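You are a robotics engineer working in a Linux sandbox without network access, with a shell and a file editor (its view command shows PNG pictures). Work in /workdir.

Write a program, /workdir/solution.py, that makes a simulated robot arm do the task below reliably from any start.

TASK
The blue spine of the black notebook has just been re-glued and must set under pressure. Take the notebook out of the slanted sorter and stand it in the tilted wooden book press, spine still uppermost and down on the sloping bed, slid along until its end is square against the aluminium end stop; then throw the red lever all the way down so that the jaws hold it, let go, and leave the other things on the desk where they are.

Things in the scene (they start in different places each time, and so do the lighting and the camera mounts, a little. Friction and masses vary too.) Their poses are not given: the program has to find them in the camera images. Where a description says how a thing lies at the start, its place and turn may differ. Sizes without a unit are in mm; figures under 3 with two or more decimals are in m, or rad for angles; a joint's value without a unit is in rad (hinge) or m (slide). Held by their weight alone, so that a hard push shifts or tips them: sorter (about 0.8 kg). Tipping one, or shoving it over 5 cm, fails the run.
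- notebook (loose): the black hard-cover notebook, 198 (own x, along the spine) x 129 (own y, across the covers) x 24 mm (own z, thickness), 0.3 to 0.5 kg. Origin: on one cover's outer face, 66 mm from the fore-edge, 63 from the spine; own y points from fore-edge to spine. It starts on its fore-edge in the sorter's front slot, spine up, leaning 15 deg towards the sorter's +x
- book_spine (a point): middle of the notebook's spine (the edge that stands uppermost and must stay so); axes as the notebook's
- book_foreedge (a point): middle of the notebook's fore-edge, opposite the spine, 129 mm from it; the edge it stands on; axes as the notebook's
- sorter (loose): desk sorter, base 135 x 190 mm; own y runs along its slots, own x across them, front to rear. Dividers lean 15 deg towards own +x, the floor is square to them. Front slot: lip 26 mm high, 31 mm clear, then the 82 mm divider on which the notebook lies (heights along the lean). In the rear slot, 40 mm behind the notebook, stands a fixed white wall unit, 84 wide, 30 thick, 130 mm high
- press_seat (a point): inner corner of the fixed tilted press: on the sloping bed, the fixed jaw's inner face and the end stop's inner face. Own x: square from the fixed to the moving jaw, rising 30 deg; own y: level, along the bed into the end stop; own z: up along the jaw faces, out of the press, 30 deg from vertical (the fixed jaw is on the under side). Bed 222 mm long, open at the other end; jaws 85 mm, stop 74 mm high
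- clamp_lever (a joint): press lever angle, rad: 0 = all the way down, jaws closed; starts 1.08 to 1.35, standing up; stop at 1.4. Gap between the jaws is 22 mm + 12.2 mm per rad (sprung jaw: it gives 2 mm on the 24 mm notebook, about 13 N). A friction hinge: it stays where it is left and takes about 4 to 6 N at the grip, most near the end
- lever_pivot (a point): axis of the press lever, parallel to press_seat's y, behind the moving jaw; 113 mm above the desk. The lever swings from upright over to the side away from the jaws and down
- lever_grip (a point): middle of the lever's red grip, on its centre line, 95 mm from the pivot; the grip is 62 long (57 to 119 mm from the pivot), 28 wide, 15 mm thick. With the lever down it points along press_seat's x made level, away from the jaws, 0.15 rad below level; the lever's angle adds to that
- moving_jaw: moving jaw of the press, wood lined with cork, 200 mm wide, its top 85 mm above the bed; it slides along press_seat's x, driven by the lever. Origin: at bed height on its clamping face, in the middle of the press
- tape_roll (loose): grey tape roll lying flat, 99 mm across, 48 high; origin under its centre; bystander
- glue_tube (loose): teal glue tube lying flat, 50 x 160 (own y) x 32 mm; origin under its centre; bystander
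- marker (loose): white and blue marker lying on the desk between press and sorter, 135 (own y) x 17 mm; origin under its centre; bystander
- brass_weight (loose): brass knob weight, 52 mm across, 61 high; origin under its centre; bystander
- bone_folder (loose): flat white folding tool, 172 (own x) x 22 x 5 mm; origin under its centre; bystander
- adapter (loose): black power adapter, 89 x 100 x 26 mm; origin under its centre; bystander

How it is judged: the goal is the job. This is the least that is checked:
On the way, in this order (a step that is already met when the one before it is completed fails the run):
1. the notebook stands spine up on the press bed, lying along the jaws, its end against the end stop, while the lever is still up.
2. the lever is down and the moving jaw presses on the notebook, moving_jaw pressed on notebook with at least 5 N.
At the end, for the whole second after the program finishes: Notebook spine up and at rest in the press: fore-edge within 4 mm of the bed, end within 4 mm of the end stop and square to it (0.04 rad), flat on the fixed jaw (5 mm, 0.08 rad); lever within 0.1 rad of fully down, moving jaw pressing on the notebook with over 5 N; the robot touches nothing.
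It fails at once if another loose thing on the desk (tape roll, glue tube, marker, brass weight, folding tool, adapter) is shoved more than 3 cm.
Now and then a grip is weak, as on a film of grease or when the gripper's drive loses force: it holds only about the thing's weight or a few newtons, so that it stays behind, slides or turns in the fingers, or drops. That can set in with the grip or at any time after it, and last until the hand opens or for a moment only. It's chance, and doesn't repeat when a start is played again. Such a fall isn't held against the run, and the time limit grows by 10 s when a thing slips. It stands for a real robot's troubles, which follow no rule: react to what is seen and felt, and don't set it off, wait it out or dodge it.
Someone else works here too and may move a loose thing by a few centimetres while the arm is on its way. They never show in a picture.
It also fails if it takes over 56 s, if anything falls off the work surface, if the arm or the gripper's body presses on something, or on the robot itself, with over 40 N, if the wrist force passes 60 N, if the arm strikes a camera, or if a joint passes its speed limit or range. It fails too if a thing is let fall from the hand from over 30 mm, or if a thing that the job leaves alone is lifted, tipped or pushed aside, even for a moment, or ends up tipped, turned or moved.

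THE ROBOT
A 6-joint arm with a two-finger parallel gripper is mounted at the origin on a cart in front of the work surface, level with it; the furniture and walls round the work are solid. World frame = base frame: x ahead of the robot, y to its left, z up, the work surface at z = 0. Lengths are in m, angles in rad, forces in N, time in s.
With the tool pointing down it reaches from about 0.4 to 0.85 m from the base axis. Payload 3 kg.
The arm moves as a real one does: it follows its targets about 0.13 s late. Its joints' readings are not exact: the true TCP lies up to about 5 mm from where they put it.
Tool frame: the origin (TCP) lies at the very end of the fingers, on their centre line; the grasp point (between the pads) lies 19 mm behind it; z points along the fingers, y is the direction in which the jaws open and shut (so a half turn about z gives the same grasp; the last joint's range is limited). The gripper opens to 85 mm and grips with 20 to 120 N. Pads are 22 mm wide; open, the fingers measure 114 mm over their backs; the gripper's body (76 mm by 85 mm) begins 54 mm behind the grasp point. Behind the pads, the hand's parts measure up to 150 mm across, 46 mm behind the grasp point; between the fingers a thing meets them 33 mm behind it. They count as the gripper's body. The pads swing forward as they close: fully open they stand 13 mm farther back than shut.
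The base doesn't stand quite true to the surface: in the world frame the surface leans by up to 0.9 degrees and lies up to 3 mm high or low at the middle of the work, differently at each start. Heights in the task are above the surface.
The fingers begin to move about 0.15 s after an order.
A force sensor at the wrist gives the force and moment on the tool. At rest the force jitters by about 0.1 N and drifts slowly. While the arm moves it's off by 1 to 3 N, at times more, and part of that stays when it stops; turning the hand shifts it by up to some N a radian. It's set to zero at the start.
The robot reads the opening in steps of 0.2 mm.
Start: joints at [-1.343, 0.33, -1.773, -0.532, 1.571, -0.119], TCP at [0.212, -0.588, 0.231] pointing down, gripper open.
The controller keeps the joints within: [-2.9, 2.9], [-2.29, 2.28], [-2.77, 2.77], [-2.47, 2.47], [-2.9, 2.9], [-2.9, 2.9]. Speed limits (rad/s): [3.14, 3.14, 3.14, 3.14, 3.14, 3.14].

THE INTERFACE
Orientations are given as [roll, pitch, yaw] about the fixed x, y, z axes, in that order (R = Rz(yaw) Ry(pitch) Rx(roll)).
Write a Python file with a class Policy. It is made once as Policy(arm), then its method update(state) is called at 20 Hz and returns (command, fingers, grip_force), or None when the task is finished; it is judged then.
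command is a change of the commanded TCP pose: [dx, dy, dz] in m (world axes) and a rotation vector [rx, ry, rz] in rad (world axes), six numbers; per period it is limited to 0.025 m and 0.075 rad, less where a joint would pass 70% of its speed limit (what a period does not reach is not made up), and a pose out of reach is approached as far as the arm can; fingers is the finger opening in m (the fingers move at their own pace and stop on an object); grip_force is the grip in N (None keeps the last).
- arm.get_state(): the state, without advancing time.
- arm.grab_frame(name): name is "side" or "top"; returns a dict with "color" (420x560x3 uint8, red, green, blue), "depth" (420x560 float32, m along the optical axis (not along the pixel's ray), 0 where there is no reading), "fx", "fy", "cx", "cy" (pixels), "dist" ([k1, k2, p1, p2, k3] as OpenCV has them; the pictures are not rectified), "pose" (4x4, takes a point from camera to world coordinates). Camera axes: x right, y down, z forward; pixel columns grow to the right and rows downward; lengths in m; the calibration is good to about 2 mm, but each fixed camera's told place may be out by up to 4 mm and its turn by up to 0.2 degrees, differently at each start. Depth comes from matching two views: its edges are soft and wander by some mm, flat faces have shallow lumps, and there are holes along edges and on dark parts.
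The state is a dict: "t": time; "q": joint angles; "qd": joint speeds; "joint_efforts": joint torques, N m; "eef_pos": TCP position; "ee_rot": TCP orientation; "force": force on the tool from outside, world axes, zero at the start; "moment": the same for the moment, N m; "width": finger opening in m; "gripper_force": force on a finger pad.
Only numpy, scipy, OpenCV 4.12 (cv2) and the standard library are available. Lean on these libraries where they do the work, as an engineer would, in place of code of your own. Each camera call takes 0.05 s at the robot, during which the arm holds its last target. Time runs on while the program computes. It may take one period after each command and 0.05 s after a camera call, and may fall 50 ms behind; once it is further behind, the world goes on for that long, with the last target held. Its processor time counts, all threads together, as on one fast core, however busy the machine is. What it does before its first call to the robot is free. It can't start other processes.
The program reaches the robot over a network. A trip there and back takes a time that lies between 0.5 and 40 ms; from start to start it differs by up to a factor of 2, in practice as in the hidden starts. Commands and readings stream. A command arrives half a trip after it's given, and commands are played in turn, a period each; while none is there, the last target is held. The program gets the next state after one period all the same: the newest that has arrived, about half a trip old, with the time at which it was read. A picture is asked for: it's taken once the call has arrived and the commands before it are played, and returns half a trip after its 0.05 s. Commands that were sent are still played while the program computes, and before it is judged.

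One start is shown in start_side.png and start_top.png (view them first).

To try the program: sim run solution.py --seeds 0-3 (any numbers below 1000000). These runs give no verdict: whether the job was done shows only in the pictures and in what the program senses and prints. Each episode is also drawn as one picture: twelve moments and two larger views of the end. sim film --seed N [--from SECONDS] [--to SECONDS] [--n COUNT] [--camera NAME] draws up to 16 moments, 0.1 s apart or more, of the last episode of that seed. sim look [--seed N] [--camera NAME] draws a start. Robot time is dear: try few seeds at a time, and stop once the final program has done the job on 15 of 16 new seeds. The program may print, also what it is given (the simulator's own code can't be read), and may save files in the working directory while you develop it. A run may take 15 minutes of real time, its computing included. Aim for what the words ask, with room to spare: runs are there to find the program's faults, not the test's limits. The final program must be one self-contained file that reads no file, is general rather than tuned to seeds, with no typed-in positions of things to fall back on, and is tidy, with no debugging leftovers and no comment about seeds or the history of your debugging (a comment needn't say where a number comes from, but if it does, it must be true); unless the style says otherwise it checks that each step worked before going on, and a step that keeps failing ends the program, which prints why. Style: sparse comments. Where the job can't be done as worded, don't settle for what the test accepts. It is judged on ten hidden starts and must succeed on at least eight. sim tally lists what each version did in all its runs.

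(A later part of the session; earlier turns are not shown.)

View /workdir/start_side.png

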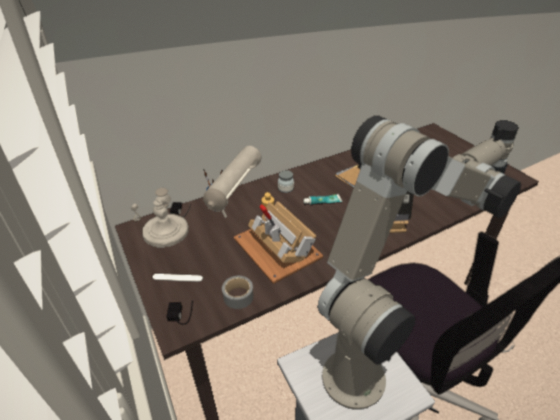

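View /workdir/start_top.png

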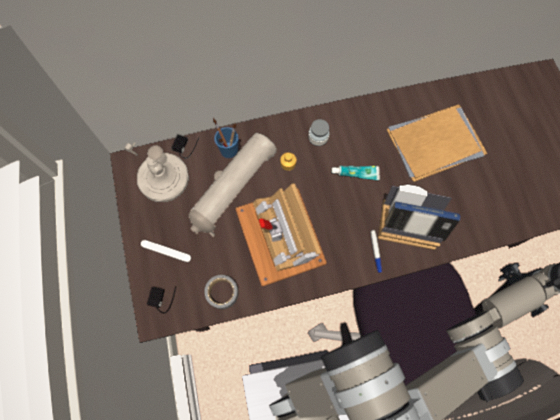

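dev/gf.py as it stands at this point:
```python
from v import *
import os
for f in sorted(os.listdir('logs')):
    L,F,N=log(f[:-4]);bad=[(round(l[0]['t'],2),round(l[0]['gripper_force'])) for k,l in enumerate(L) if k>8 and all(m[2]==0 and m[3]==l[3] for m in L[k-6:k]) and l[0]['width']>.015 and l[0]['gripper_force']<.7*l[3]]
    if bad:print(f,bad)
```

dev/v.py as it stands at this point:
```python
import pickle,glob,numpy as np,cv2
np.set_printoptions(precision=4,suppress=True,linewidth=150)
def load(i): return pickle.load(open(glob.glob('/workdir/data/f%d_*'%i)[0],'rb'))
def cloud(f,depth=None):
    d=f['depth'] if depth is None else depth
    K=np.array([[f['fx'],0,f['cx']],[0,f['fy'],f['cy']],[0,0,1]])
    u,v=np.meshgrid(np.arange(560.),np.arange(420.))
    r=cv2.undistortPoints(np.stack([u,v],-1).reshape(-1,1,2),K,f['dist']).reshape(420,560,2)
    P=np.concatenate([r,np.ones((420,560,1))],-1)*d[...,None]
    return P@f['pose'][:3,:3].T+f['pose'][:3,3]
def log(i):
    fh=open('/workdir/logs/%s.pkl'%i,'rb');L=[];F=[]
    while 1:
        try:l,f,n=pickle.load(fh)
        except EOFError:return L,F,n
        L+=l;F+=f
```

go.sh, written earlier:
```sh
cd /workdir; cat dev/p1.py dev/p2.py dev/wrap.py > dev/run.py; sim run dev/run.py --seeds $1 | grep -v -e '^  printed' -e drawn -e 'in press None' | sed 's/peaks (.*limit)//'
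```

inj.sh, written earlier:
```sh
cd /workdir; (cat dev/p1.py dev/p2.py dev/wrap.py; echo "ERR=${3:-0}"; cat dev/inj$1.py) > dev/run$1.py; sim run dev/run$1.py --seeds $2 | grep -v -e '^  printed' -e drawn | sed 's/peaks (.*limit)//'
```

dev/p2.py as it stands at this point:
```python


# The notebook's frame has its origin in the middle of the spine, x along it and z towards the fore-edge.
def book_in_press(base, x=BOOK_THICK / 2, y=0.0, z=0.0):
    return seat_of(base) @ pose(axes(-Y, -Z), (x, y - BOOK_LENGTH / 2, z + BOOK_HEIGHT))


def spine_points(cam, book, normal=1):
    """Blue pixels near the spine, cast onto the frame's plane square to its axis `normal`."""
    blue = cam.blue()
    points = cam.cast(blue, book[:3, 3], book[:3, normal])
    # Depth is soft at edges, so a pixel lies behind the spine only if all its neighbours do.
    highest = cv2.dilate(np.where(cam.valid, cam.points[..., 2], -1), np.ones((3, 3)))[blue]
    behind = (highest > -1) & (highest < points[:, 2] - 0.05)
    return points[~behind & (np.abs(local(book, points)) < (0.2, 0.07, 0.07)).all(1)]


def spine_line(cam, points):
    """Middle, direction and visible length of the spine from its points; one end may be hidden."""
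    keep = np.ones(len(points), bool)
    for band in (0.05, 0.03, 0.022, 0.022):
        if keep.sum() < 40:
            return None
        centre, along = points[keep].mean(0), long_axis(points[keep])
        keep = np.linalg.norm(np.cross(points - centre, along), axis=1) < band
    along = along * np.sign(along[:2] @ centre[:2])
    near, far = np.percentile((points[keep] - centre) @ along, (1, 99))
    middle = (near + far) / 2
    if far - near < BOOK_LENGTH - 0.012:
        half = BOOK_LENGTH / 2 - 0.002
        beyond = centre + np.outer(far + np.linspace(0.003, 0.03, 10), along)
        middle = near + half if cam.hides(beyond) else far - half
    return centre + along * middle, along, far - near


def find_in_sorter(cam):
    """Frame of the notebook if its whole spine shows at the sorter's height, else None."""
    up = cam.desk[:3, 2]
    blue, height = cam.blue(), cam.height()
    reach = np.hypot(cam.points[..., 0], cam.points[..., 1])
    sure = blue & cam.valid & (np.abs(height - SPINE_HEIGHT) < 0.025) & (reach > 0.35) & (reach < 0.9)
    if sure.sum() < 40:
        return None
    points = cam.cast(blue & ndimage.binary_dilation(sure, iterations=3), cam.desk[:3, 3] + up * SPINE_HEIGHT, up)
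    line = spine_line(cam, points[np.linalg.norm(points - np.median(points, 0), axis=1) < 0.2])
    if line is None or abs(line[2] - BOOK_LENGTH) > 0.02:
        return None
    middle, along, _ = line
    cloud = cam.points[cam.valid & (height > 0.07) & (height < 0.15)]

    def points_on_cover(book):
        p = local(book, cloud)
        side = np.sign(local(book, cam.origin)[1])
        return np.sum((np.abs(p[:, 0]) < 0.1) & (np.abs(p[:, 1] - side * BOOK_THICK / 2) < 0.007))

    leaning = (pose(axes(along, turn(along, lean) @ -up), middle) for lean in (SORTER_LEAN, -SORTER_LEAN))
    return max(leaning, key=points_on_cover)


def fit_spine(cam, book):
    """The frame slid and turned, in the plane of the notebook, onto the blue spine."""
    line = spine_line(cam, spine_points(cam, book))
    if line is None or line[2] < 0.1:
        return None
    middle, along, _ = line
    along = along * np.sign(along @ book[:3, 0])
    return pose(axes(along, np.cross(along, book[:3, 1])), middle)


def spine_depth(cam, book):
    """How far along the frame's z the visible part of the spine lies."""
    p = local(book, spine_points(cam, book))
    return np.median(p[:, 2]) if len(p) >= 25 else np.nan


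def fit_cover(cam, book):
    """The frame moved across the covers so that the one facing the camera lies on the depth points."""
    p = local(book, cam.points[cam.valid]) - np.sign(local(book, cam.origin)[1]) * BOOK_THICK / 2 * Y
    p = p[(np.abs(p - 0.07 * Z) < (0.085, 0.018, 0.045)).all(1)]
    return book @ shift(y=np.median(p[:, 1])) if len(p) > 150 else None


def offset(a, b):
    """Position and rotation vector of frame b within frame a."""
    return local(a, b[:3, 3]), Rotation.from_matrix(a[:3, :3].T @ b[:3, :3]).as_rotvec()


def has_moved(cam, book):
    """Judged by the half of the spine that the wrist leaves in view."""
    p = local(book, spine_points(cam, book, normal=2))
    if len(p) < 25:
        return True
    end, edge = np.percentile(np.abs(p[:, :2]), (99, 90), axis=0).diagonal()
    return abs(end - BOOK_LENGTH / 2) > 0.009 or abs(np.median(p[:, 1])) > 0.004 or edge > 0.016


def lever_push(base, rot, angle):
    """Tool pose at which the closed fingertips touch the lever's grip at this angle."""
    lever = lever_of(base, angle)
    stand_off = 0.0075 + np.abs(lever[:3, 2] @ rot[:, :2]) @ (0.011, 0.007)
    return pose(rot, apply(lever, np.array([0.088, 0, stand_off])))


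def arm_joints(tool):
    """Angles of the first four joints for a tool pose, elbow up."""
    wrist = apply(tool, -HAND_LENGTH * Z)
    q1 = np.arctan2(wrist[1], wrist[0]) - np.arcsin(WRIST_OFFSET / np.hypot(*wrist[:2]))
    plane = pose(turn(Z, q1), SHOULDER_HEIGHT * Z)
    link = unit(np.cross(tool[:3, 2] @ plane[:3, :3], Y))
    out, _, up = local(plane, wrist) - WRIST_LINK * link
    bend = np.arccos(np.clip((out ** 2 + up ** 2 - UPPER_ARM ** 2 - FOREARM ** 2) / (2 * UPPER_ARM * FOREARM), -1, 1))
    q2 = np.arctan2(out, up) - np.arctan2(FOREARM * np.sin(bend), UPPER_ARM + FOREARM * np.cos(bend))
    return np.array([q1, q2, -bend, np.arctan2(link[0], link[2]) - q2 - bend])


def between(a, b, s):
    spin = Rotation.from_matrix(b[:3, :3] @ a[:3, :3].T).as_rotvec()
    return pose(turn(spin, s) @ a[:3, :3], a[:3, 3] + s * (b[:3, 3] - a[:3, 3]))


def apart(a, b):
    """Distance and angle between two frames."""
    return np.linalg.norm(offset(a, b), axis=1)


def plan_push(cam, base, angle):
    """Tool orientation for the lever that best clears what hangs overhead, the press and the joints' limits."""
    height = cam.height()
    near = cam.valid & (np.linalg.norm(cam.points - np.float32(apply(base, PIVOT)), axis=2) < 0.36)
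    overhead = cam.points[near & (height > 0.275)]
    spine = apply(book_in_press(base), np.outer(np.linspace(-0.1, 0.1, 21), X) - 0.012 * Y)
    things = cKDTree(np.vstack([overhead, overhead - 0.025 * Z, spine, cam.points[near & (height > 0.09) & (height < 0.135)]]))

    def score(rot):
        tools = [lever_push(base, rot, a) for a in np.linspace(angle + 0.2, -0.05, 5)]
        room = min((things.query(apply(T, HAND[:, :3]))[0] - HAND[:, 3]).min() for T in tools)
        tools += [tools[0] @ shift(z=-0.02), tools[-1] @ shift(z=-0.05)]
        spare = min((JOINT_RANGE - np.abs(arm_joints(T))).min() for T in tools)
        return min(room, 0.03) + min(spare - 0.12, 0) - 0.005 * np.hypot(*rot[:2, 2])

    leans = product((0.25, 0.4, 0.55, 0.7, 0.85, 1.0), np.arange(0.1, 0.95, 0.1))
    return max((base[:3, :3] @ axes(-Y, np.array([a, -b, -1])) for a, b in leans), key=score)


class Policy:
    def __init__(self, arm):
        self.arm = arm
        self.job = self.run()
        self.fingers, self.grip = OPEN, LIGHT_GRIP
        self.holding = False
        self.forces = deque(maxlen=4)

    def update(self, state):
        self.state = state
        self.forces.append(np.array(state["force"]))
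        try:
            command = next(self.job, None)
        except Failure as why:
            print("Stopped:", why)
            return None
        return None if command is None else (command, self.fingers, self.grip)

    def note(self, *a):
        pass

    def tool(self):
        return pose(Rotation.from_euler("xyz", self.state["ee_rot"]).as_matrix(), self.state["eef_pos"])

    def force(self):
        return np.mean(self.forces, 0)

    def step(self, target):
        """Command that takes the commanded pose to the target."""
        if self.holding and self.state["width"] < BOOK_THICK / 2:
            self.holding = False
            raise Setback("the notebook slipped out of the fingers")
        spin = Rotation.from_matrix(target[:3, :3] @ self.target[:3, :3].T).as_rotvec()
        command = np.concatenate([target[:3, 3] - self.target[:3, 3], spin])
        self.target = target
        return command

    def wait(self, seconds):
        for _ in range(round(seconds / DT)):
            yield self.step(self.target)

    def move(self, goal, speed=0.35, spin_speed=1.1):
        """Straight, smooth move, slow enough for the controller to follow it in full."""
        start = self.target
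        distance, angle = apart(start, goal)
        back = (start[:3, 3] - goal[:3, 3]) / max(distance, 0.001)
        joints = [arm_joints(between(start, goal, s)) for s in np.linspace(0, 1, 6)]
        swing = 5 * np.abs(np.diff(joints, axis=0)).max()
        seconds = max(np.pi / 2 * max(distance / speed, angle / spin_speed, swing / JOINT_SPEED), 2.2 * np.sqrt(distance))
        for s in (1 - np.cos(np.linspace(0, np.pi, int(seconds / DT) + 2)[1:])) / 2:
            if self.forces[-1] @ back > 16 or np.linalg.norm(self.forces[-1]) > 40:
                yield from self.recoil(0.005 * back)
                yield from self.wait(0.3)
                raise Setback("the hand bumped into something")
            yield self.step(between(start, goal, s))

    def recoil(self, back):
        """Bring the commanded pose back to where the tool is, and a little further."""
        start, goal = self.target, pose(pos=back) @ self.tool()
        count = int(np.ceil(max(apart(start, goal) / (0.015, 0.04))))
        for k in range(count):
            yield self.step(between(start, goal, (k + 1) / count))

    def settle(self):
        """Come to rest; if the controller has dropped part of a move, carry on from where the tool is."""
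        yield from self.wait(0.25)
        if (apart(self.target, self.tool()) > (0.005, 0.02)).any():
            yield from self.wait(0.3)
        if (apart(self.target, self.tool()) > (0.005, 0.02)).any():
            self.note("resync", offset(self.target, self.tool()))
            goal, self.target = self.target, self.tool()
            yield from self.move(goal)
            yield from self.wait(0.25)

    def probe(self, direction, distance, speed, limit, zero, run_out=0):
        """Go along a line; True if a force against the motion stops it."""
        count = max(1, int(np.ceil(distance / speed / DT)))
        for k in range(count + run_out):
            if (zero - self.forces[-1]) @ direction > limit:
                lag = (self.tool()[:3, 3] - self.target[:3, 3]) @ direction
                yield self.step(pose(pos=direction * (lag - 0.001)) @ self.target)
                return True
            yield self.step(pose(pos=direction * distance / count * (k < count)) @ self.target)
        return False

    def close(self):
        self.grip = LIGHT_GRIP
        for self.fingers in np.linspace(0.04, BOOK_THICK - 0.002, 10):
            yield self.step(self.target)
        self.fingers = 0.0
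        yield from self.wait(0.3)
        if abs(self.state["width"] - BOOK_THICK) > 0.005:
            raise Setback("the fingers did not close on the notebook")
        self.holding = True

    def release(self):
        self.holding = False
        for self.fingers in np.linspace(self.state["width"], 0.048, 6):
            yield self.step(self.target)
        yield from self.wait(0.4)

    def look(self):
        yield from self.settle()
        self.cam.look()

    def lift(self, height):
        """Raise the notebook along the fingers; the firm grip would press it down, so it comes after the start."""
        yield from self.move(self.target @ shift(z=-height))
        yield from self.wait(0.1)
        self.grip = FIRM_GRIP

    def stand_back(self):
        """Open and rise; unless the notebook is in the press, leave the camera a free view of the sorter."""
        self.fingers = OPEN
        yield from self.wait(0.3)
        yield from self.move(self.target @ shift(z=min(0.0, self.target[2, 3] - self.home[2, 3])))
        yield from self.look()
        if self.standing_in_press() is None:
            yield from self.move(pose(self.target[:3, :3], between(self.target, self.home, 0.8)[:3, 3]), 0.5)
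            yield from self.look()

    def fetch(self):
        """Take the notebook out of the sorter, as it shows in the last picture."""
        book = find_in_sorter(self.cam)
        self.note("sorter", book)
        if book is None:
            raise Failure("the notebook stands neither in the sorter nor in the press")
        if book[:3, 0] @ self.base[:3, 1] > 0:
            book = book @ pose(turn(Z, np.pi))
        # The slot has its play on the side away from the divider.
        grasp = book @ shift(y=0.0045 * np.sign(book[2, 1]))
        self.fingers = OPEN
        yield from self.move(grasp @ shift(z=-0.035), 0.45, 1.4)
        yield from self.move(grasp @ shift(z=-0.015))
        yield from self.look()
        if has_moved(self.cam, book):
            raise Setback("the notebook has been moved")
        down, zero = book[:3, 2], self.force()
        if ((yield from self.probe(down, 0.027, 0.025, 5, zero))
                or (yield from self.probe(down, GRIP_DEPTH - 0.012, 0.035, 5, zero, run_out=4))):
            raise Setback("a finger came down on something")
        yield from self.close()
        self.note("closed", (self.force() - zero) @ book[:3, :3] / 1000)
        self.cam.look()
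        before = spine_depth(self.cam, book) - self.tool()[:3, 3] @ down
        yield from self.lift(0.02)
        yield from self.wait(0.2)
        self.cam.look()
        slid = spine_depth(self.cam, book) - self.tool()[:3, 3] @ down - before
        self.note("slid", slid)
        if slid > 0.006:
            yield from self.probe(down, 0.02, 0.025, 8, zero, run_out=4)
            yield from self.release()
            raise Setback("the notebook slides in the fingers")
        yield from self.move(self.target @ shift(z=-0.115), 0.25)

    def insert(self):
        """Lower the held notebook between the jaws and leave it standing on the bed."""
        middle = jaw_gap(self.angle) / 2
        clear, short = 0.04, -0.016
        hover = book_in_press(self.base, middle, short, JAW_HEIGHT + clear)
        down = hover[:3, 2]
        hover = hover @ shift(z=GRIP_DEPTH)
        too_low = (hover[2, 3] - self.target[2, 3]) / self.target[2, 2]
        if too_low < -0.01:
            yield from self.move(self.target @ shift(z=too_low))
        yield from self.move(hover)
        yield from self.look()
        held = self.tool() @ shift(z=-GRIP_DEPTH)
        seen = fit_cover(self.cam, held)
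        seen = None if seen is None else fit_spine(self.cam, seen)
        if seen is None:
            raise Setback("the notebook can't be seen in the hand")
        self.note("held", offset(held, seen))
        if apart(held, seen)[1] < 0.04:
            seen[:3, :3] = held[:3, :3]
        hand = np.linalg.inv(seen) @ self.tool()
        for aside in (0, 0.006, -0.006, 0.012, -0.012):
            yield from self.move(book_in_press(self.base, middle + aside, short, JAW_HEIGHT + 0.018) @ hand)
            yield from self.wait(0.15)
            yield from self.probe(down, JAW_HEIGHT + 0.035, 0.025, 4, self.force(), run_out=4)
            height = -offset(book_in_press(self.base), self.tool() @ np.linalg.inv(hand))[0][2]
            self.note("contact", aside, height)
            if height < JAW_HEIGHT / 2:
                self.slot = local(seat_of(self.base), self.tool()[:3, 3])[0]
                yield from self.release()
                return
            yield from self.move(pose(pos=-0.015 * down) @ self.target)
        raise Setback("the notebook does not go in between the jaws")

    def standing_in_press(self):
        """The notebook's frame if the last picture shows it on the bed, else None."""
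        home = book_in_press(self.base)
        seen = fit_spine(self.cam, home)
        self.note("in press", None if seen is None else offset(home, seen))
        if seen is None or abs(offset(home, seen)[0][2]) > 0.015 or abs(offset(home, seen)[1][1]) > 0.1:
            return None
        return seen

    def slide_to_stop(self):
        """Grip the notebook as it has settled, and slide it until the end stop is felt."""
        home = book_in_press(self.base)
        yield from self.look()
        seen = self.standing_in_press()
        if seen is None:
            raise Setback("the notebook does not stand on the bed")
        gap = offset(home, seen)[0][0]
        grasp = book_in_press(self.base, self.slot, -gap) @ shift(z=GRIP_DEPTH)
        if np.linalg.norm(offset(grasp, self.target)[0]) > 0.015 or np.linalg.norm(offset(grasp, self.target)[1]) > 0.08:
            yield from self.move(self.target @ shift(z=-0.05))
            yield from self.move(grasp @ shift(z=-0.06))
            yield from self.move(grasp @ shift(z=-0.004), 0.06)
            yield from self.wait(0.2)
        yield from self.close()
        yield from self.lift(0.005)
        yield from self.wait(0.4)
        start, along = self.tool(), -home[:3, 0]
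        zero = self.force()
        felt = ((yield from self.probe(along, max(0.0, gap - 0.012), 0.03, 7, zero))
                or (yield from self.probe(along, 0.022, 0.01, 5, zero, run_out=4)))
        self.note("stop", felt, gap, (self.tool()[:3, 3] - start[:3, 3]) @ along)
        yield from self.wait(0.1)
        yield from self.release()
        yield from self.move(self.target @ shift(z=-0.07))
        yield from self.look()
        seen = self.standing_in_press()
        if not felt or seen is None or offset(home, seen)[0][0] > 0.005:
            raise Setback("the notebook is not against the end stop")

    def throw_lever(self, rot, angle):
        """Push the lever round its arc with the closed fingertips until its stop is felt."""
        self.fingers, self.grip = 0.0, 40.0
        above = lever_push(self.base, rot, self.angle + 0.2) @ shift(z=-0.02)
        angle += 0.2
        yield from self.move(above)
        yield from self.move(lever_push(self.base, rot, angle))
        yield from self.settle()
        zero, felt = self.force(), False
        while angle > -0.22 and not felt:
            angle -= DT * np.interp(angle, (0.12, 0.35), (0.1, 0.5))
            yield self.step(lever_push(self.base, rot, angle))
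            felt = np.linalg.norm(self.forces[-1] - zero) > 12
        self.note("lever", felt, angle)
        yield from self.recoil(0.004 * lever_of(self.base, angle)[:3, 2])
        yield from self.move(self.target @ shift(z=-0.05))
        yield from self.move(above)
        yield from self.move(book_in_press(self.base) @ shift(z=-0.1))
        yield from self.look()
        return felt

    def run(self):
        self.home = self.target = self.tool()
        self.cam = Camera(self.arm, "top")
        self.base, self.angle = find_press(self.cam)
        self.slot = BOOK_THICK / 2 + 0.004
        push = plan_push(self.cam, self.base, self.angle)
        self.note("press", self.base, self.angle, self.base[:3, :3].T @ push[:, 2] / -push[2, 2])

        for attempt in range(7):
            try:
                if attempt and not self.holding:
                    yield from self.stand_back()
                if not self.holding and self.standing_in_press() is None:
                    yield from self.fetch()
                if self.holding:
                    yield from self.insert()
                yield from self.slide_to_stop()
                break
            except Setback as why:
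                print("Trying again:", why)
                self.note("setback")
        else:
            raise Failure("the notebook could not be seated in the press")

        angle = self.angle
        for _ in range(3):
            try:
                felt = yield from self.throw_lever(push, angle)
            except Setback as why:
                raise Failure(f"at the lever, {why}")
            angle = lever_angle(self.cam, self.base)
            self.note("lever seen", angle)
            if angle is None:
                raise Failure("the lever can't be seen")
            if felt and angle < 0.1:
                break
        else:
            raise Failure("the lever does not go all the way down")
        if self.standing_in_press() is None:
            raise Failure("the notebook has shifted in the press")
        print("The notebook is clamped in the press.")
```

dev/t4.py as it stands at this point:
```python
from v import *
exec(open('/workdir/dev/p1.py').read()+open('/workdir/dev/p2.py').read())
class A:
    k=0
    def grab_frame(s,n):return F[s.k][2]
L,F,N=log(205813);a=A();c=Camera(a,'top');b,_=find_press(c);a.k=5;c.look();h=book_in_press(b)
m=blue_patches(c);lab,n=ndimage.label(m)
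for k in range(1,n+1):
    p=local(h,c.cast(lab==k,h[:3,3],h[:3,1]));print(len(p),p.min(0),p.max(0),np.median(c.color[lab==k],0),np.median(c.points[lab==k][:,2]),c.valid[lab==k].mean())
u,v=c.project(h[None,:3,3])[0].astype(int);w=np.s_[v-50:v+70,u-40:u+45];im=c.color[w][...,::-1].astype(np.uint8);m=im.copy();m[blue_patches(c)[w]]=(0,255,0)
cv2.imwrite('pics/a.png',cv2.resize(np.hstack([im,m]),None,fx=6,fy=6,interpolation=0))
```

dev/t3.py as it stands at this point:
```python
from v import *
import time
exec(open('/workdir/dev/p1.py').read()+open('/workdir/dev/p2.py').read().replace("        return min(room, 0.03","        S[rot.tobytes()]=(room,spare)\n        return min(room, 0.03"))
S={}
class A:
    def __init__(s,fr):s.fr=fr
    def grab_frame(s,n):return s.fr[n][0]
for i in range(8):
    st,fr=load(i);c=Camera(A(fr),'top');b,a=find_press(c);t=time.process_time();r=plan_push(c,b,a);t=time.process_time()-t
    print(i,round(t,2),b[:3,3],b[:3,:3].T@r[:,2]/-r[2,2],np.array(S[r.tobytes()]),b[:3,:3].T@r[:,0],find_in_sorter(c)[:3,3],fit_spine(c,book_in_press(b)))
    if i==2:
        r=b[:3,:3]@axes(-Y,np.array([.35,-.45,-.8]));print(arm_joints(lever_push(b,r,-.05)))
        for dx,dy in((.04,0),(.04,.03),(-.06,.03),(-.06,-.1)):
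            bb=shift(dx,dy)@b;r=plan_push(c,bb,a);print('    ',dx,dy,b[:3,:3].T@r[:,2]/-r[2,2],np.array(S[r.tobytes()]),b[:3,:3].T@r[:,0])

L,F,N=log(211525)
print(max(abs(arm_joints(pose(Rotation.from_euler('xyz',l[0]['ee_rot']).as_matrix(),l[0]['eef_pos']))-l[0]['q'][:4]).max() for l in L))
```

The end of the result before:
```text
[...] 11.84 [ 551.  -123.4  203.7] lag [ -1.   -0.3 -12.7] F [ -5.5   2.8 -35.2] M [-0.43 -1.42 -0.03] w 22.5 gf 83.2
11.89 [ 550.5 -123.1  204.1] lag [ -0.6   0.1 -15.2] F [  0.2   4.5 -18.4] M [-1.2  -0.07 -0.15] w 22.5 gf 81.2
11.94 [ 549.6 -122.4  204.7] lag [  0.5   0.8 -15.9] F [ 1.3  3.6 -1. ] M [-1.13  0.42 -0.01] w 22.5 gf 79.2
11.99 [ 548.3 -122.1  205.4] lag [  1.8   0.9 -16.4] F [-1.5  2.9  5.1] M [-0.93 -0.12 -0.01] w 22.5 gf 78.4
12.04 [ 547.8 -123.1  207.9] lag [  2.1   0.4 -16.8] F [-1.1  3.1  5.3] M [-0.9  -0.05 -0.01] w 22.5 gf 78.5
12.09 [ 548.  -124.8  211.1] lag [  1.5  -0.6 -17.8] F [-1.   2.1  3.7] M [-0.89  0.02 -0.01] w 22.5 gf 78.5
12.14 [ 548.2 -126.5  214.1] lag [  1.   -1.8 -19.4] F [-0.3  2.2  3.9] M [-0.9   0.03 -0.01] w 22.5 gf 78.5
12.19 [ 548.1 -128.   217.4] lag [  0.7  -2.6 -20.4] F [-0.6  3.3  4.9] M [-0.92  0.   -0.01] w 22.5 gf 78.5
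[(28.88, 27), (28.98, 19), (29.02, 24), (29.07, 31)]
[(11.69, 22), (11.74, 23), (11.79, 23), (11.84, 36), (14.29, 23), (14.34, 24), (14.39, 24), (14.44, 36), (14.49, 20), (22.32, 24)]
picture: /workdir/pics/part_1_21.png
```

```bash
cd /workdir; python3 - <<'E'
s=open('dev/p2.py').read()
s=s.replace('''        if self.holding and self.state["width"] < BOOK_THICK / 2:
            self.holding = False
''','''        if self.holding and self.state["width"] < BOOK_THICK - 0.005:
            self.holding, self.fingers = False, OPEN
''')
s=s.replace("JAW_HEIGHT + 0.035, 0.025, 4","JAW_HEIGHT + 0.035, 0.02, 3.5")
s=s.replace('''        self.fingers = OPEN
        yield from self.wait(0.3)
        yield from self.move(self.target @ shift(z=min''','''        self.fingers = OPEN
        yield from self.recoil(-0.006 * self.target[:3, 2])
        yield from self.wait(0.3)
        yield from self.move(self.target @ shift(z=min''')
s=s.replace("        yield from self.move(pose(pos=-0.015 * down) @ self.target)\n","        yield from self.move(pose(pos=-0.015 * down) @ self.target)\n")
open('dev/p2.py','w').write(s)
E
bash dev/inj.sh C 21; bash dev/go.sh 22-27;python3 dev/gf.py | awk '{print $1, NF, $2,$3}' | tail -40
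```

```text
seed 21: ran (33.82 s, 0.26 s of it while the program computed)
  : {'wrist_N': 20.3, 'joint_speed': 0.53}
    0.00 press T[[448.4 -16.1   2.3] [ 0.6  0.3 78.1]] 1.3600 [ 248.  -694.3 -991.9]
    0.00 in press None
    0.00 sorter T[[ 579.1 -362.9  168.2] [-164.9    0.6   32.1]]
    log 211471
    5.75 closed [ 0.5 -0.1 -1.9]
    6.48 slid 0.0011
    8.77 held [ 7.5 -0.6  2.3] [-0.  11.7  0. ]
    12.10 contact 0 0.0518
    Trying again: the notebook slipped out of the fingers
    12.45 setback
    13.50 in press [13.9 -0.   1.8] [-0.  -9.1 -0. ]
    13.50 in press [13.9 -0.   1.8] [-0.  -9.1 -0. ]
    13.82 in press [14.2  0.   1.6] [-0.  -4.5 -0. ]
    19.80 stop True 0.0142 0.0130
    21.45 in press [1.5 0.  3.4] [-0.  -9.4  0. ]
    29.03 lever True -0.0795
    32.43 lever seen 0.0000
    32.43 in press [ 0.4 -0.   3.1] [ -0.  -18.1   0. ]
    The notebook is clamped in the press.
1 run
seed 22: ran (34.13 s, 0.27 s of it while the program computed)
  : {'wrist_N': 18.2, 'joint_speed': 0.5}
    0.00 press T[[490.6 -69.    0.6] [ 0.3  0.1 94.3]] 1.2300 [ 248.9 -697.  -995.8]
    0.00 sorter T[[ 566.7 -375.2  166.9] [ 164.8   -0.3 -116.3]]
    log 205863
    6.36 closed [ 0.  -0.3 -1.2]
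    7.09 slid -0.0006
    9.72 held [ 8.7  4.  -1.9] [ 0.  -3.8  0. ]
    16.06 contact 0 -0.0058
    17.01 in press [14.1 -0.   1.8] [-0.   5.4  0. ]
    20.14 stop True 0.0141 0.0141
    21.79 in press [-1.  -0.   1.5] [-0.   5.9  0. ]
    29.27 lever True -0.0905
    32.73 lever seen -0.0200
    32.73 in press [-1.1 -0.   1.8] [-0.   1.6  0. ]
    The notebook is clamped in the press.
seed 23: ran (32.24 s, 0.28 s of it while the program computed)
  : {'wrist_N': 15.13, 'joint_speed': 0.53}
    0.00 press T[[486.1 -72.4   0.8] [-0.6  0.3 78.8]] 1.1100 [  251.5  -704.2 -1006.1]
    0.00 sorter T[[ 514.  -363.   169.3] [-165.7   -0.2   36.5]]
    log 169776
    5.88 closed [-0.  -2.  -5.3]
    6.62 slid -0.0003
    8.95 held [11.3  2.2 -4.6] [-0.  1. -0.]
    15.08 contact 0 -0.0023
    16.03 in press [14.5 -0.  -2.2] [ 0.  10.6  0. ]
    19.06 stop True 0.0145 0.0137
    20.71 in press [0.6 0.  0.1] [ 0.  13.5  0. ]
    27.54 lever True -0.0595
    30.84 lever seen 0.0300
    30.84 in press [ 0.1 -0.  -0.7] [-0.   8.5  0. ]
    The notebook is clamped in the press.
seed 24: ran (32.73 s, 0.26 s of it while the program computed)
  : {'wrist_N': 17.49, 'joint_speed': 0.51}
    0.00 press T[[477.3 -51.3  -1.1] [-0.4 -0.9 90.2]] 1.3400 [  251.9  -604.6 -1007.7]
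    0.00 sorter T[[ 553.7 -405.3  160. ] [-164.4   -0.7   24.4]]
    log 180085
    5.61 closed [-0.6  0.7 -2.3]
    6.34 slid 0.0007
    8.72 held [ 3.2 -1.4  1.8] [ -0.  -11.3  -0. ]
    15.05 contact 0 -0.0069
    16.00 in press [14.   0.   2.8] [ 0.  -2.7  0. ]
    19.07 stop True 0.0140 0.0137
    20.73 in press [-1.2 -0.   1.6] [ 0.  -3.5  0. ]
    28.10 lever True -0.0785
    31.35 lever seen 0.0000
    31.35 in press [-1.4 -0.   2.1] [ 0.  -8.3  0. ]
    The notebook is clamped in the press.
seed 25: ran (33.23 s, 0.28 s of it while the program computed)
  : {'wrist_N': 18.99, 'joint_speed': 0.45}
    0.00 press T[[ 403.9 -109.8    1.5] [ 0.6  0.4 86.3]] 1.2000 [ 248.4 -496.7 -993.5]
    0.00 sorter T[[ 477.5 -426.2  168.5] [ 164.6   -0.6 -119.8]]
    log 192033
    6.33 closed [ 0.   0.9 -1.5]
    7.06 slid 0.0008
    9.79 held [7.7 5.8 1.5] [-0.  -3.9  0. ]
    16.12 contact 0 -0.0073
    17.07 in press [14.3 -0.   2.8] [-0.   8.7  0. ]
    20.05 stop True 0.0143 0.0132
    21.70 in press [-1.   0.  -0.3] [-0.   9.9  0. ]
    28.58 lever True -0.0566
    31.83 lever seen -0.0500
    31.83 in press [-1.3  0.  -0.4] [-0.   4.9  0. ]
    The notebook is clamped in the press.
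seed 26: ran (32.12 s, 0.26 s of it while the program computed)
  : {'wrist_N': 20.88, 'joint_speed': 0.46}
    0.00 press T[[414.3 -83.7   0.5] [ 0.4  0.2 96. ]] 1.3600 [ 249.1 -398.6 -996.4]
    0.00 sorter T[[ 469.4 -377.6  167.4] [-165.1    0.4   26.6]]
    log 177760
    5.65 closed [-0.1  1.3 -0.9]
    6.38 slid -0.0003
    8.57 held [4.4 1.1 3. ] [-0.  -1.8 -0. ]
    14.95 contact 0 -0.0081
    15.90 in press [13.3 -0.   3.9] [ 0.   6.7 -0. ]
    18.88 stop True 0.0133 0.0128
    20.53 in press [ 0.5 -0.   1.5] [-0.  -0.3 -0. ]
    27.82 lever True -0.0995
    30.72 lever seen -0.0200
    30.72 in press [0.2 0.  1.4] [ 0.  -2.4 -0. ]
    The notebook is clamped in the press.
seed 27: ran (33.57 s, 0.26 s of it while the program computed)
  : {'wrist_N': 22.83, 'joint_speed': 0.53}
    0.00 press T[[441.5 -25.   -0.9] [-0.6 -0.5 76.6]] 1.2000 [  252.   -604.8 -1008. ]
    0.00 sorter T[[ 580.5 -402.1  164.6] [ 165.4    0.6 -117.9]]
    log 167631
    6.30 closed [ 0.1 -1.6 -6.5]
    7.03 slid 0.0001
    10.06 held [10.   0.9  0.9] [ 0.  -4.9 -0. ]
    16.28 contact 0 -0.0052
    17.23 in press [13.  -0.   0.3] [-0.  -2.9 -0. ]
    20.51 stop True 0.0130 0.0151
    22.16 in press [-0.4 -0.   3.2] [ -0.  -16.9  -0. ]
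    28.99 lever True -0.0516
    32.19 lever seen 0.0300
    32.19 in press [-0.4 -0.   3.3] [ -0.  -15.3  -0. ]
    The notebook is clamped in the press.
6 run
146485.pkl 65 [(10.44, 0),
160514.pkl 7 [(18.93, 0),
161787.pkl 7 [(25.53, 0),
162080.pkl 7 [(25.89, 0),
163986.pkl 5 [(18.07, 0),
167631.pkl 7 [(22.54, 0),
168698.pkl 7 [(18.4, 0),
169776.pkl 9 [(17.71, 37),
170368.pkl 5 [(18.53, 0),
172123.pkl 5 [(18.8, 0),
173650.pkl 13 [(5.1, 0),
175222.pkl 7 [(18.02, 0),
176166.pkl 7 [(18.35, 0),
177760.pkl 7 [(20.92, 0),
180085.pkl 7 [(21.1, 0),
180434.pkl 7 [(18.6, 0),
186583.pkl 11 [(10.14, 40),
187233.pkl 7 [(26.21, 0),
187506.pkl 5 [(26.45, 0),
192033.pkl 7 [(22.08, 0),
192513.pkl 15 [(5.62, 0),
193673.pkl 7 [(18.56, 0),
196805.pkl 5 [(19.08, 0),
205813.pkl 5 [(18.62, 0),
205863.pkl 7 [(22.18, 0),
208312.pkl 15 [(5.04, 0),
211471.pkl 31 [(11.85, 0),
211525.pkl 9 [(4.79, 0),
```

```bash
cd /workdir; cat > dev/t7.py <<'E'
from v import *
import os
exec(open('/workdir/dev/p1.py').read()+open('/workdir/dev/p2.py').read())
class A:
    k=0
    def grab_frame(s,n):return F[s.k][2]
np.set_printoptions(precision=2)
for f in sorted(os.listdir('logs')):
    L,F,N=log(f[:-4]);a=A();c=Camera(a,'top');b,_=find_press(c)
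    P=c.points[c.valid&(c.height()>.275)&(c.points[...,0]>.45)&(c.points[...,0]<.8)&(abs(c.points[...,1])<.25)];t=cKDTree(np.vstack([P,P-.025*Z]))
    T=[pose(Rotation.from_euler('xyz',l[0]['ee_rot']).as_matrix(),l[0]['eef_pos']) for l in L]
    room=min((t.query(apply(x,HAND[:,:3]))[0]-HAND[:,3]).min() for x in T)
    bk=min(t.query(apply(x,np.array([[.1,-.012,-.033],[.1,-.012,.03],[.1,-.012,.096]])))[0].min() for x,l in zip(T,L) if l[0]['gripper_force']>50)
    q=np.array([l[0]['q'] for l in L]);tl=[n[0] for n in N if n[1][0]=='lever']
    if not tl:continue
    Fs=np.array([l[0]['force'] for l in L if tl[0]-4<l[0]['t']<tl[0]-.4])
    print(f,'lamp %.0f book %.0f'%(room*1e3,bk*1e3),q.min(0)[2:4],'leverF %.1f'%np.linalg.norm(Fs,axis=1).max(),'spine len %.3f'%spine_line(c,spine_points(c,find_in_sorter(c),2))[2])
E
python3 dev/t7.py
```

View /workdir/pics/film_13_0.png

```text
146485.pkl lamp 29 book 133 [-2.48 -2.  ] leverF 6.3 spine len 0.192
160514.pkl lamp 20 book 122 [-2.38 -2.28] leverF 5.7 spine len 0.192
161787.pkl lamp 10 book 107 [-2.53 -2.33] leverF 6.1 spine len 0.191
162080.pkl lamp 24 book 113 [-2.47 -2.36] leverF 5.7 spine len 0.192
163986.pkl lamp 44 book 124 [-2.47 -2.36] leverF 5.9 spine len 0.189
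167631.pkl lamp 24 book 133 [-2.52 -2.3 ] leverF 6.2 spine len 0.190
168698.pkl lamp 9 book 110 [-2.52 -2.34] leverF 6.0 spine len 0.191
169776.pkl lamp 29 book 139 [-2.38 -2.28] leverF 6.8 spine len 0.189
170368.pkl lamp 33 book 140 [-2.32 -2.2 ] leverF 7.0 spine len 0.192
172123.pkl lamp 37 book 133 [-2.36 -2.08] leverF 6.9 spine len 0.192
173650.pkl lamp 84 book 168 [-2.24 -1.24] leverF 7.6 spine len 0.189
175222.pkl lamp 28 book 104 [-2.5  -2.29] leverF 6.0 spine len 0.192
176166.pkl lamp 69 book 85 [-2.55 -2.33] leverF 7.3 spine len 0.190
177760.pkl lamp 75 book 123 [-2.6  -1.97] leverF 6.5 spine len 0.189
180085.pkl lamp 25 book 89 [-2.45 -2.19] leverF 6.0 spine len 0.192
180434.pkl lamp 43 book 127 [-2.39 -2.12] leverF 6.0 spine len 0.191
186583.pkl lamp 10 book 89 [-2.49 -2.32] leverF 6.6 spine len 0.192
187233.pkl lamp 46 book 77 [-2.48 -2.28] leverF 6.2 spine len 0.188
187506.pkl lamp 111 book 174 [-2.59 -2.25] leverF 8.4 spine len 0.190
192033.pkl lamp 103 book 174 [-2.63 -2.2 ] leverF 5.7 spine len 0.191
192513.pkl lamp 22 book 122 [-2.4  -2.47] leverF 7.6 spine len 0.190
193673.pkl lamp 68 book 159 [-2.52 -2.28] leverF 6.4 spine len 0.193
196805.pkl lamp 49 book 144 [-2.46 -2.22] leverF 6.1 spine len 0.192
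205813.pkl lamp 39 book 93 [-2.34 -1.54] leverF 6.9 spine len 0.192
205863.pkl lamp 38 book 84 [-2.44 -2.26] leverF 6.2 spine len 0.191
208312.pkl lamp 58 book 134 [-2.65 -2.47] leverF 6.8 spine len 0.191
211471.pkl lamp 20 book 116 [-2.5  -2.35] leverF 5.7 spine len 0.190
211525.pkl lamp 38 book 51 [-2.48 -1.93] leverF 4.8 spine len 0.192
```

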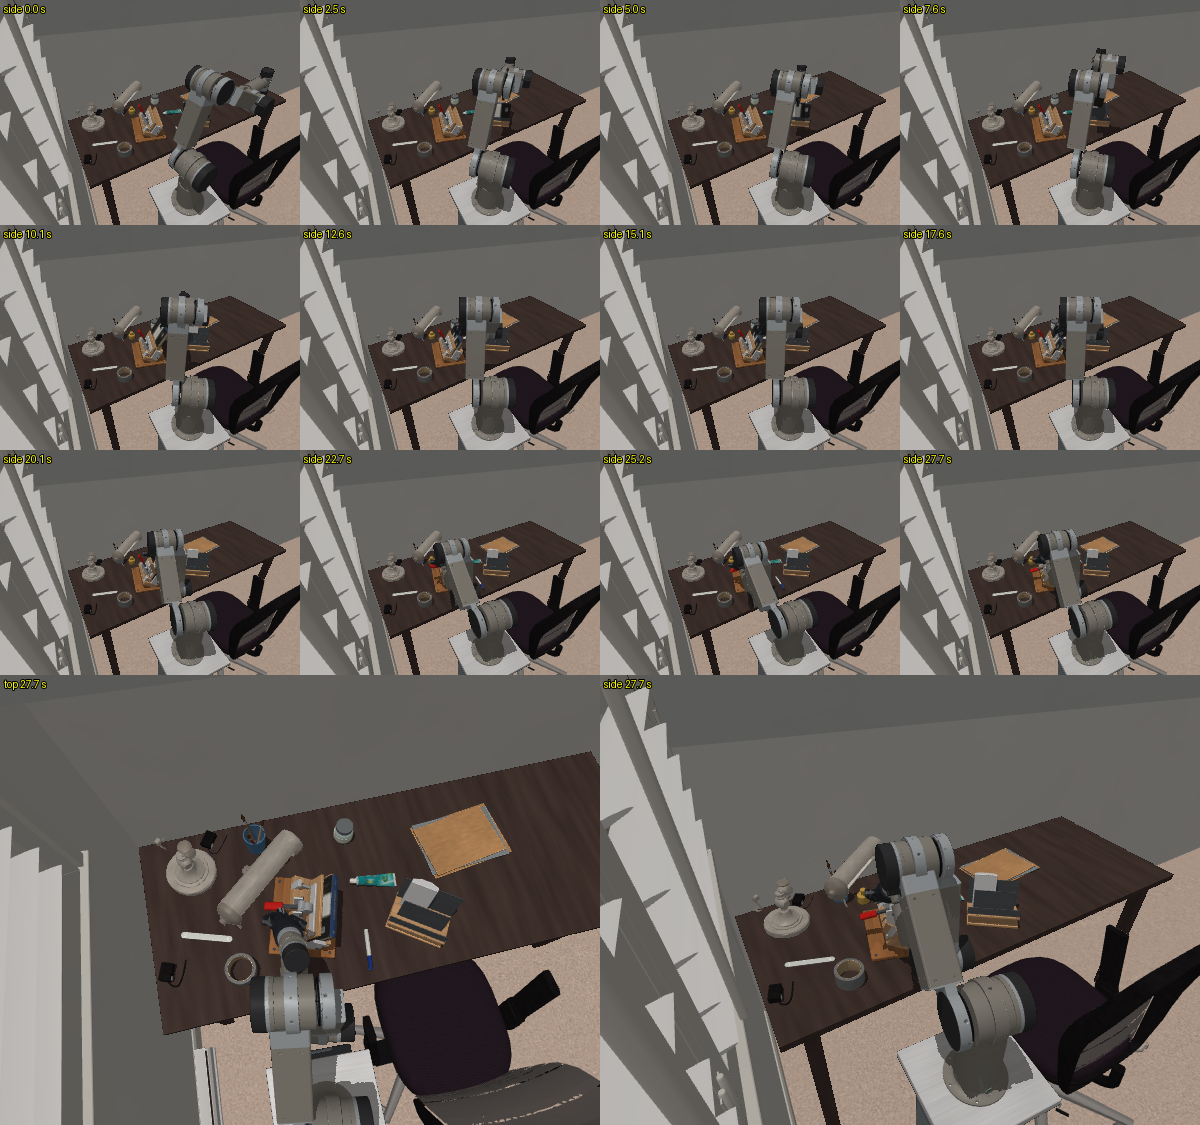

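```bash
cd /workdir; cat > dev/t8.py <<'E'
from v import *
src=open('/workdir/dev/p1.py').read()+open('/workdir/dev/p2.py').read().replace("        return min(room, 0.03","        S[rot.tobytes()]=(room,spare)\n        return min(room, 0.03").replace("np.array([0.088, 0, stand_off])","np.array([RR, 0, stand_off])").replace("leans = product((0.25, 0.4, 0.55, 0.7, 0.85, 1.0), np.arange(0.1, 0.95, 0.1))","leans = product((0.25, 0.4, 0.55, 0.7, 0.85, 1.0), np.arange(0.1, 0.95, 0.1),ROLL)").replace("axes(-Y, np.array([a, -b, -1])) for a, b in","axes(np.array([roll,-1,0]), np.array([a, -b, -1])) for a, b,roll in")
exec(src);S={}
class A:
    def grab_frame(s,n):return F[0][2]
np.set_printoptions(precision=2)
for i,d in((161787,0),(168698,0),(186583,0),(186583,.025),(211525,.03)):
    L,F,N=log(i);c=Camera(A(),'top');b,a=find_press(c)
    m=c.height()>.2;c.points[m]-=np.float32([d,0,0])
    for RR,ROLL in((.088,[0]),(.075,[0]),(.1,[0]),(.088,[0,-.7,.7]),(.088,[-1.5,1.5,4,-4])):
        r=plan_push(c,b,a);print(i,d,RR,ROLL,b[:3,:3].T@r[:,2]/-r[2,2],b[:3,:3].T@r[:,0],np.array(S[r.tobytes()])*1000)
E
python3 dev/t8.py
```

```text
161787 0 0.088 [0] [ 0.25 -0.6  -1.01] [-0.12 -0.86  0.49] [ 12.29 140.52]
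161787 0 0.075 [0] [ 0.25 -0.6  -1.01] [-0.12 -0.86  0.49] [  8.3 134.4]
161787 0 0.1 [0] [ 0.4  -0.5  -1.01] [-0.16 -0.91  0.39] [  8.01 250.29]
161787 0 0.088 [0, -0.7, 0.7] [ 0.4  -0.5  -1.01] [-0.63 -0.76  0.13] [ 14.27 243.83]
161787 0 0.088 [-1.5, 1.5, 4, -4] [ 0.25 -0.6  -1.01] [ 0.95 -0.08  0.29] [ 26.23 140.68]
168698 0 0.088 [0] [ 0.4  -0.6  -1.01] [-0.18 -0.87  0.45] [ 14.29 140.12]
168698 0 0.075 [0] [ 0.25 -0.6  -1.  ] [-0.12 -0.86  0.49] [ 15.28 187.36]
168698 0 0.1 [0] [ 0.71 -0.5  -1.01] [-0.22 -0.93  0.31] [  9.57 212.5 ]
168698 0 0.088 [0, -0.7, 0.7] [ 0.4  -0.6  -1.01] [ 0.47 -0.66  0.58] [ 18.92 140.24]
168698 0 0.088 [-1.5, 1.5, 4, -4] [ 0.71 -0.5  -1.01] [-0.73 -0.66 -0.18] [ 19.9  221.32]
186583 0 0.088 [0] [ 0.56 -0.61 -1.01] [-0.22 -0.89  0.41] [ 11.85 152.91]
186583 0 0.075 [0] [ 0.4  -0.51 -1.01] [-0.16 -0.91  0.39] [ 11.74 296.58]
186583 0 0.1 [0] [ 0.71 -0.61 -1.02] [-0.25 -0.9   0.36] [  6.38 143.11]
186583 0 0.088 [0, -0.7, 0.7] [ 0.4  -0.61 -1.01] [ 0.47 -0.66  0.58] [ 14.44 168.73]
186583 0 0.088 [-1.5, 1.5, 4, -4] [ 0.71 -0.61 -1.02] [-0.84 -0.45 -0.31] [ 19.21 155.6 ]
186583 0.025 0.088 [0] [ 0.71 -0.61 -1.02] [-0.25 -0.9   0.36] [  3.68 153.11]
186583 0.025 0.075 [0] [ 0.56 -0.51 -1.01] [-0.19 -0.92  0.35] [  5.89 296.43]
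186583 0.025 0.1 [0] [ 0.87 -0.61 -1.02] [-0.27 -0.91  0.32] [ -1.74 150.45]
186583 0.025 0.088 [0, -0.7, 0.7] [ 0.56 -0.61 -1.01] [ 0.39 -0.68  0.62] [ 13.05 155.2 ]
186583 0.025 0.088 [-1.5, 1.5, 4, -4] [ 0.71 -0.61 -1.02] [0.83 0.03 0.56] [ 14.08 156.78]
211525 0.03 0.088 [0] [ 0.25 -0.7  -0.99] [-0.14 -0.83  0.55] [ 22.54 217.43]
211525 0.03 0.075 [0] [ 0.25 -0.7  -0.99] [-0.14 -0.83  0.55] [ 17.67 242.98]
211525 0.03 0.1 [0] [ 0.55 -0.79 -0.99] [-0.28 -0.82  0.5 ] [ 21.56 221.33]
211525 0.03 0.088 [0, -0.7, 0.7] [ 0.25 -0.7  -0.99] [-0.14 -0.83  0.55] [ 22.54 217.43]
211525 0.03 0.088 [-1.5, 1.5, 4, -4] [ 0.55 -0.89 -0.99] [0.9  0.09 0.42] [ 24.09 126.05]
```

```bash
cd /workdir; python3 - <<'E'
s=open('dev/p2.py').read()
a=s.index("    def score(rot):");b=s.index("class Policy")
s=s[:a]+'''    def orientation(over, outward, roll):
        return base[:3, :3] @ axes(-Y, np.array([over, -outward, -1])) @ turn(Z, roll)

    def score(choice):
        over, outward, roll = choice
        rot = orientation(*choice)
        tools = [lever_push(base, rot, a) for a in np.linspace(angle + 0.2, -0.05, 5)]
        room = min((things.query(apply(T, HAND[:, :3]))[0] - HAND[:, 3]).min() for T in tools)
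        tools += [tools[0] @ shift(z=-0.02), tools[-1] @ shift(z=-0.05)]
        spare = min((JOINT_RANGE - np.abs(arm_joints(T))).min() for T in tools)
        return min(room, 0.025) + min(spare - 0.12, 0) - 0.004 * (np.hypot(over, outward) + abs(roll))

    choices = product(np.arange(0.25, 0.9, 0.15), np.arange(0.1, 0.85, 0.1), (0, -1.3, 1.3))
    return orientation(*max(choices, key=score))


'''+s[b:]
s=s.replace("abs(line[2] - BOOK_LENGTH) > 0.02","abs(line[2] - BOOK_LENGTH) > 0.028")
s=s.replace('raise Failure("the notebook stands neither','raise Setback("the notebook stands neither')
s=s.replace("def throw_lever(self, rot, angle):","def throw_lever(self, rot, angle, limit):").replace("- zero) > 12","- zero) > limit").replace("        return felt\n","        return felt and angle < 0.04\n")
a=s.index("    def run(self):")
s=s[:a]+'''    def seat_book(self):
        setbacks = []
        while True:
            try:
                if setbacks and not self.holding:
                    yield from self.stand_back()
                if not self.holding and self.standing_in_press() is None:
                    yield from self.fetch()
                if self.holding:
                    yield from self.insert()
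                yield from self.slide_to_stop()
                return
            except Setback as why:
                setbacks.append(str(why))
                self.note("setback")
                if setbacks.count(str(why)) == 3:
                    raise Failure(f"{why} (three times)")
                print("Trying again:", why)

    def clamp(self, rot):
        angle = self.angle
        for limit in (12, 16, 20):
            try:
                felt = yield from self.throw_lever(rot, angle, limit)
            except Setback as why:
                raise Failure(f"at the lever, {why}")
            angle = lever_angle(self.cam, self.base)
            self.note("lever seen", angle)
            if angle is None:
                raise Failure("the lever can't be seen")
            if felt and angle < 0.1:
                return
            print("The lever is not down yet.")
        raise Failure("the lever does not go all the way down")

    def run(self):
        self.home = self.target = self.tool()
        self.cam = Camera(self.arm, "top")
        self.base, self.angle = find_press(self.cam)
        self.slot = jaw_gap(self.angle) / 2
        push = plan_push(self.cam, self.base, self.angle)
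        self.note("press", self.base, self.angle, self.base[:3, :3].T @ push[:, 2] / -push[2, 2], self.base[:3, :3].T @ push[:, 0])
        yield from self.seat_book()
        yield from self.clamp(push)
        if self.standing_in_press() is None:
            raise Failure("the notebook has shifted in the press")
        print("The notebook is clamped in the press.")
'''
s=s.replace('''Raise the notebook along the fingers; the firm grip would press it down, so it comes after the start.''','''Raise the notebook, then grip firmly: tightening the grip pushes it towards the fingertips.''')
open('dev/p2.py','w').write(s)
E
bash dev/go.sh 7,12,15; python3 dev/t7.py | grep -e 161787 -e 168698 -e 186583
```

```text
seed 7: ran (34.63 s, 0.33 s of it while the program computed)
  : {'wrist_N': 28.59, 'joint_speed': 0.5}
    0.00 press T[[450.3   3.3   1.1] [-0.5 -0.9 82.2]] 1.1700 [  557.5  -608.2 -1013.7] [-904.3 -236.8 -355.3]
    0.00 sorter T[[ 526.7 -448.6  161.8] [ 165.1    1.  -122.1]]
    log 186583
    6.33 closed [ 0.3  0.2 -5.7]
    7.06 slid 0.0000
    9.84 held [ 5.8 -0.5 -1.6] [ -0. -17.   0.]
    16.02 contact 0 -0.0039
    16.98 in press [15.1 -0.  -0.7] [ 0.   3.8 -0. ]
    20.35 stop True 0.0151 0.0172
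    22.00 in press [0.2 0.  2. ] [-0.  -5.6 -0. ]
    29.73 lever True -0.0926
    33.23 lever seen -0.0100
    33.23 in press [ 0.2 -0.   1.7] [-0.  -7.4 -0. ]
    The notebook is clamped in the press.
seed 12: ran (32.99 s, 0.35 s of it while the program computed)
  : {'wrist_N': 18.68, 'joint_speed': 0.5}
    0.00 press T[[437.1  -8.4  -3. ] [-0.8  0.2 80.5]] 1.1300 [  401.7  -401.7 -1004.3] [-929.2 -250.8 -271.4]
    0.00 sorter T[[ 537.4 -373.6  166.6] [-165.7   -0.4   34.7]]
    log 161787
    5.90 closed [ 0.1  1.6 -5.1]
    6.63 slid -0.0007
    8.96 held [6.5 2.1 2.9] [0.  5.5 0. ]
    15.34 contact 0 -0.0085
    16.29 in press [15.3 -0.   3.1] [  0.  -11.3   0. ]
    19.38 stop True 0.0153 0.0144
    21.02 in press [ 0.7 -0.   3.5] [ 0.  -1.3  0. ]
    28.25 lever True -0.0605
    31.60 lever seen 0.0200
    31.60 in press [ 0.9 -0.   3.1] [0.  0.7 0. ]
    The notebook is clamped in the press.
seed 15: ran (34.38 s, 0.31 s of it while the program computed)
  : {'wrist_N': 25.37, 'joint_speed': 0.53}
    0.00 press T[[438.7   7.9  -0.6] [ 0.  -0.8 77.1]] 1.2500 [  402.1  -603.1 -1005.2] [-943.  -233.7 -237. ]
    0.00 sorter T[[ 578.3 -392.   160.5] [-164.6   -0.6   46.6]]
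    log 168698
    6.11 closed [-0.   1.1 -1.1]
    6.84 slid 0.0017
    9.47 held [ 5.9 -1.2  1.3] [0. 8. 0.]
    15.81 contact 0 -0.0071
    16.76 in press [14.4 -0.   4.3] [-0.  15.8  0. ]
    19.84 stop True 0.0144 0.0140
    21.49 in press [-0.1  0.   4.8] [ 0.  -0.6  0. ]
    29.52 lever True -0.1116
    32.98 lever seen 0.0100
    32.98 in press [ 0.2 -0.   4.8] [-0.   4.8  0. ]
    The notebook is clamped in the press.
3 run
161787.pkl lamp 24 book 109 [-2.48 -2.04] leverF 5.8 spine len 0.191
168698.pkl lamp 18 book 111 [-2.53 -2.34] leverF 6.9 spine len 0.191
186583.pkl lamp 18 book 89 [-2.5  -2.32] leverF 7.5 spine len 0.192
```

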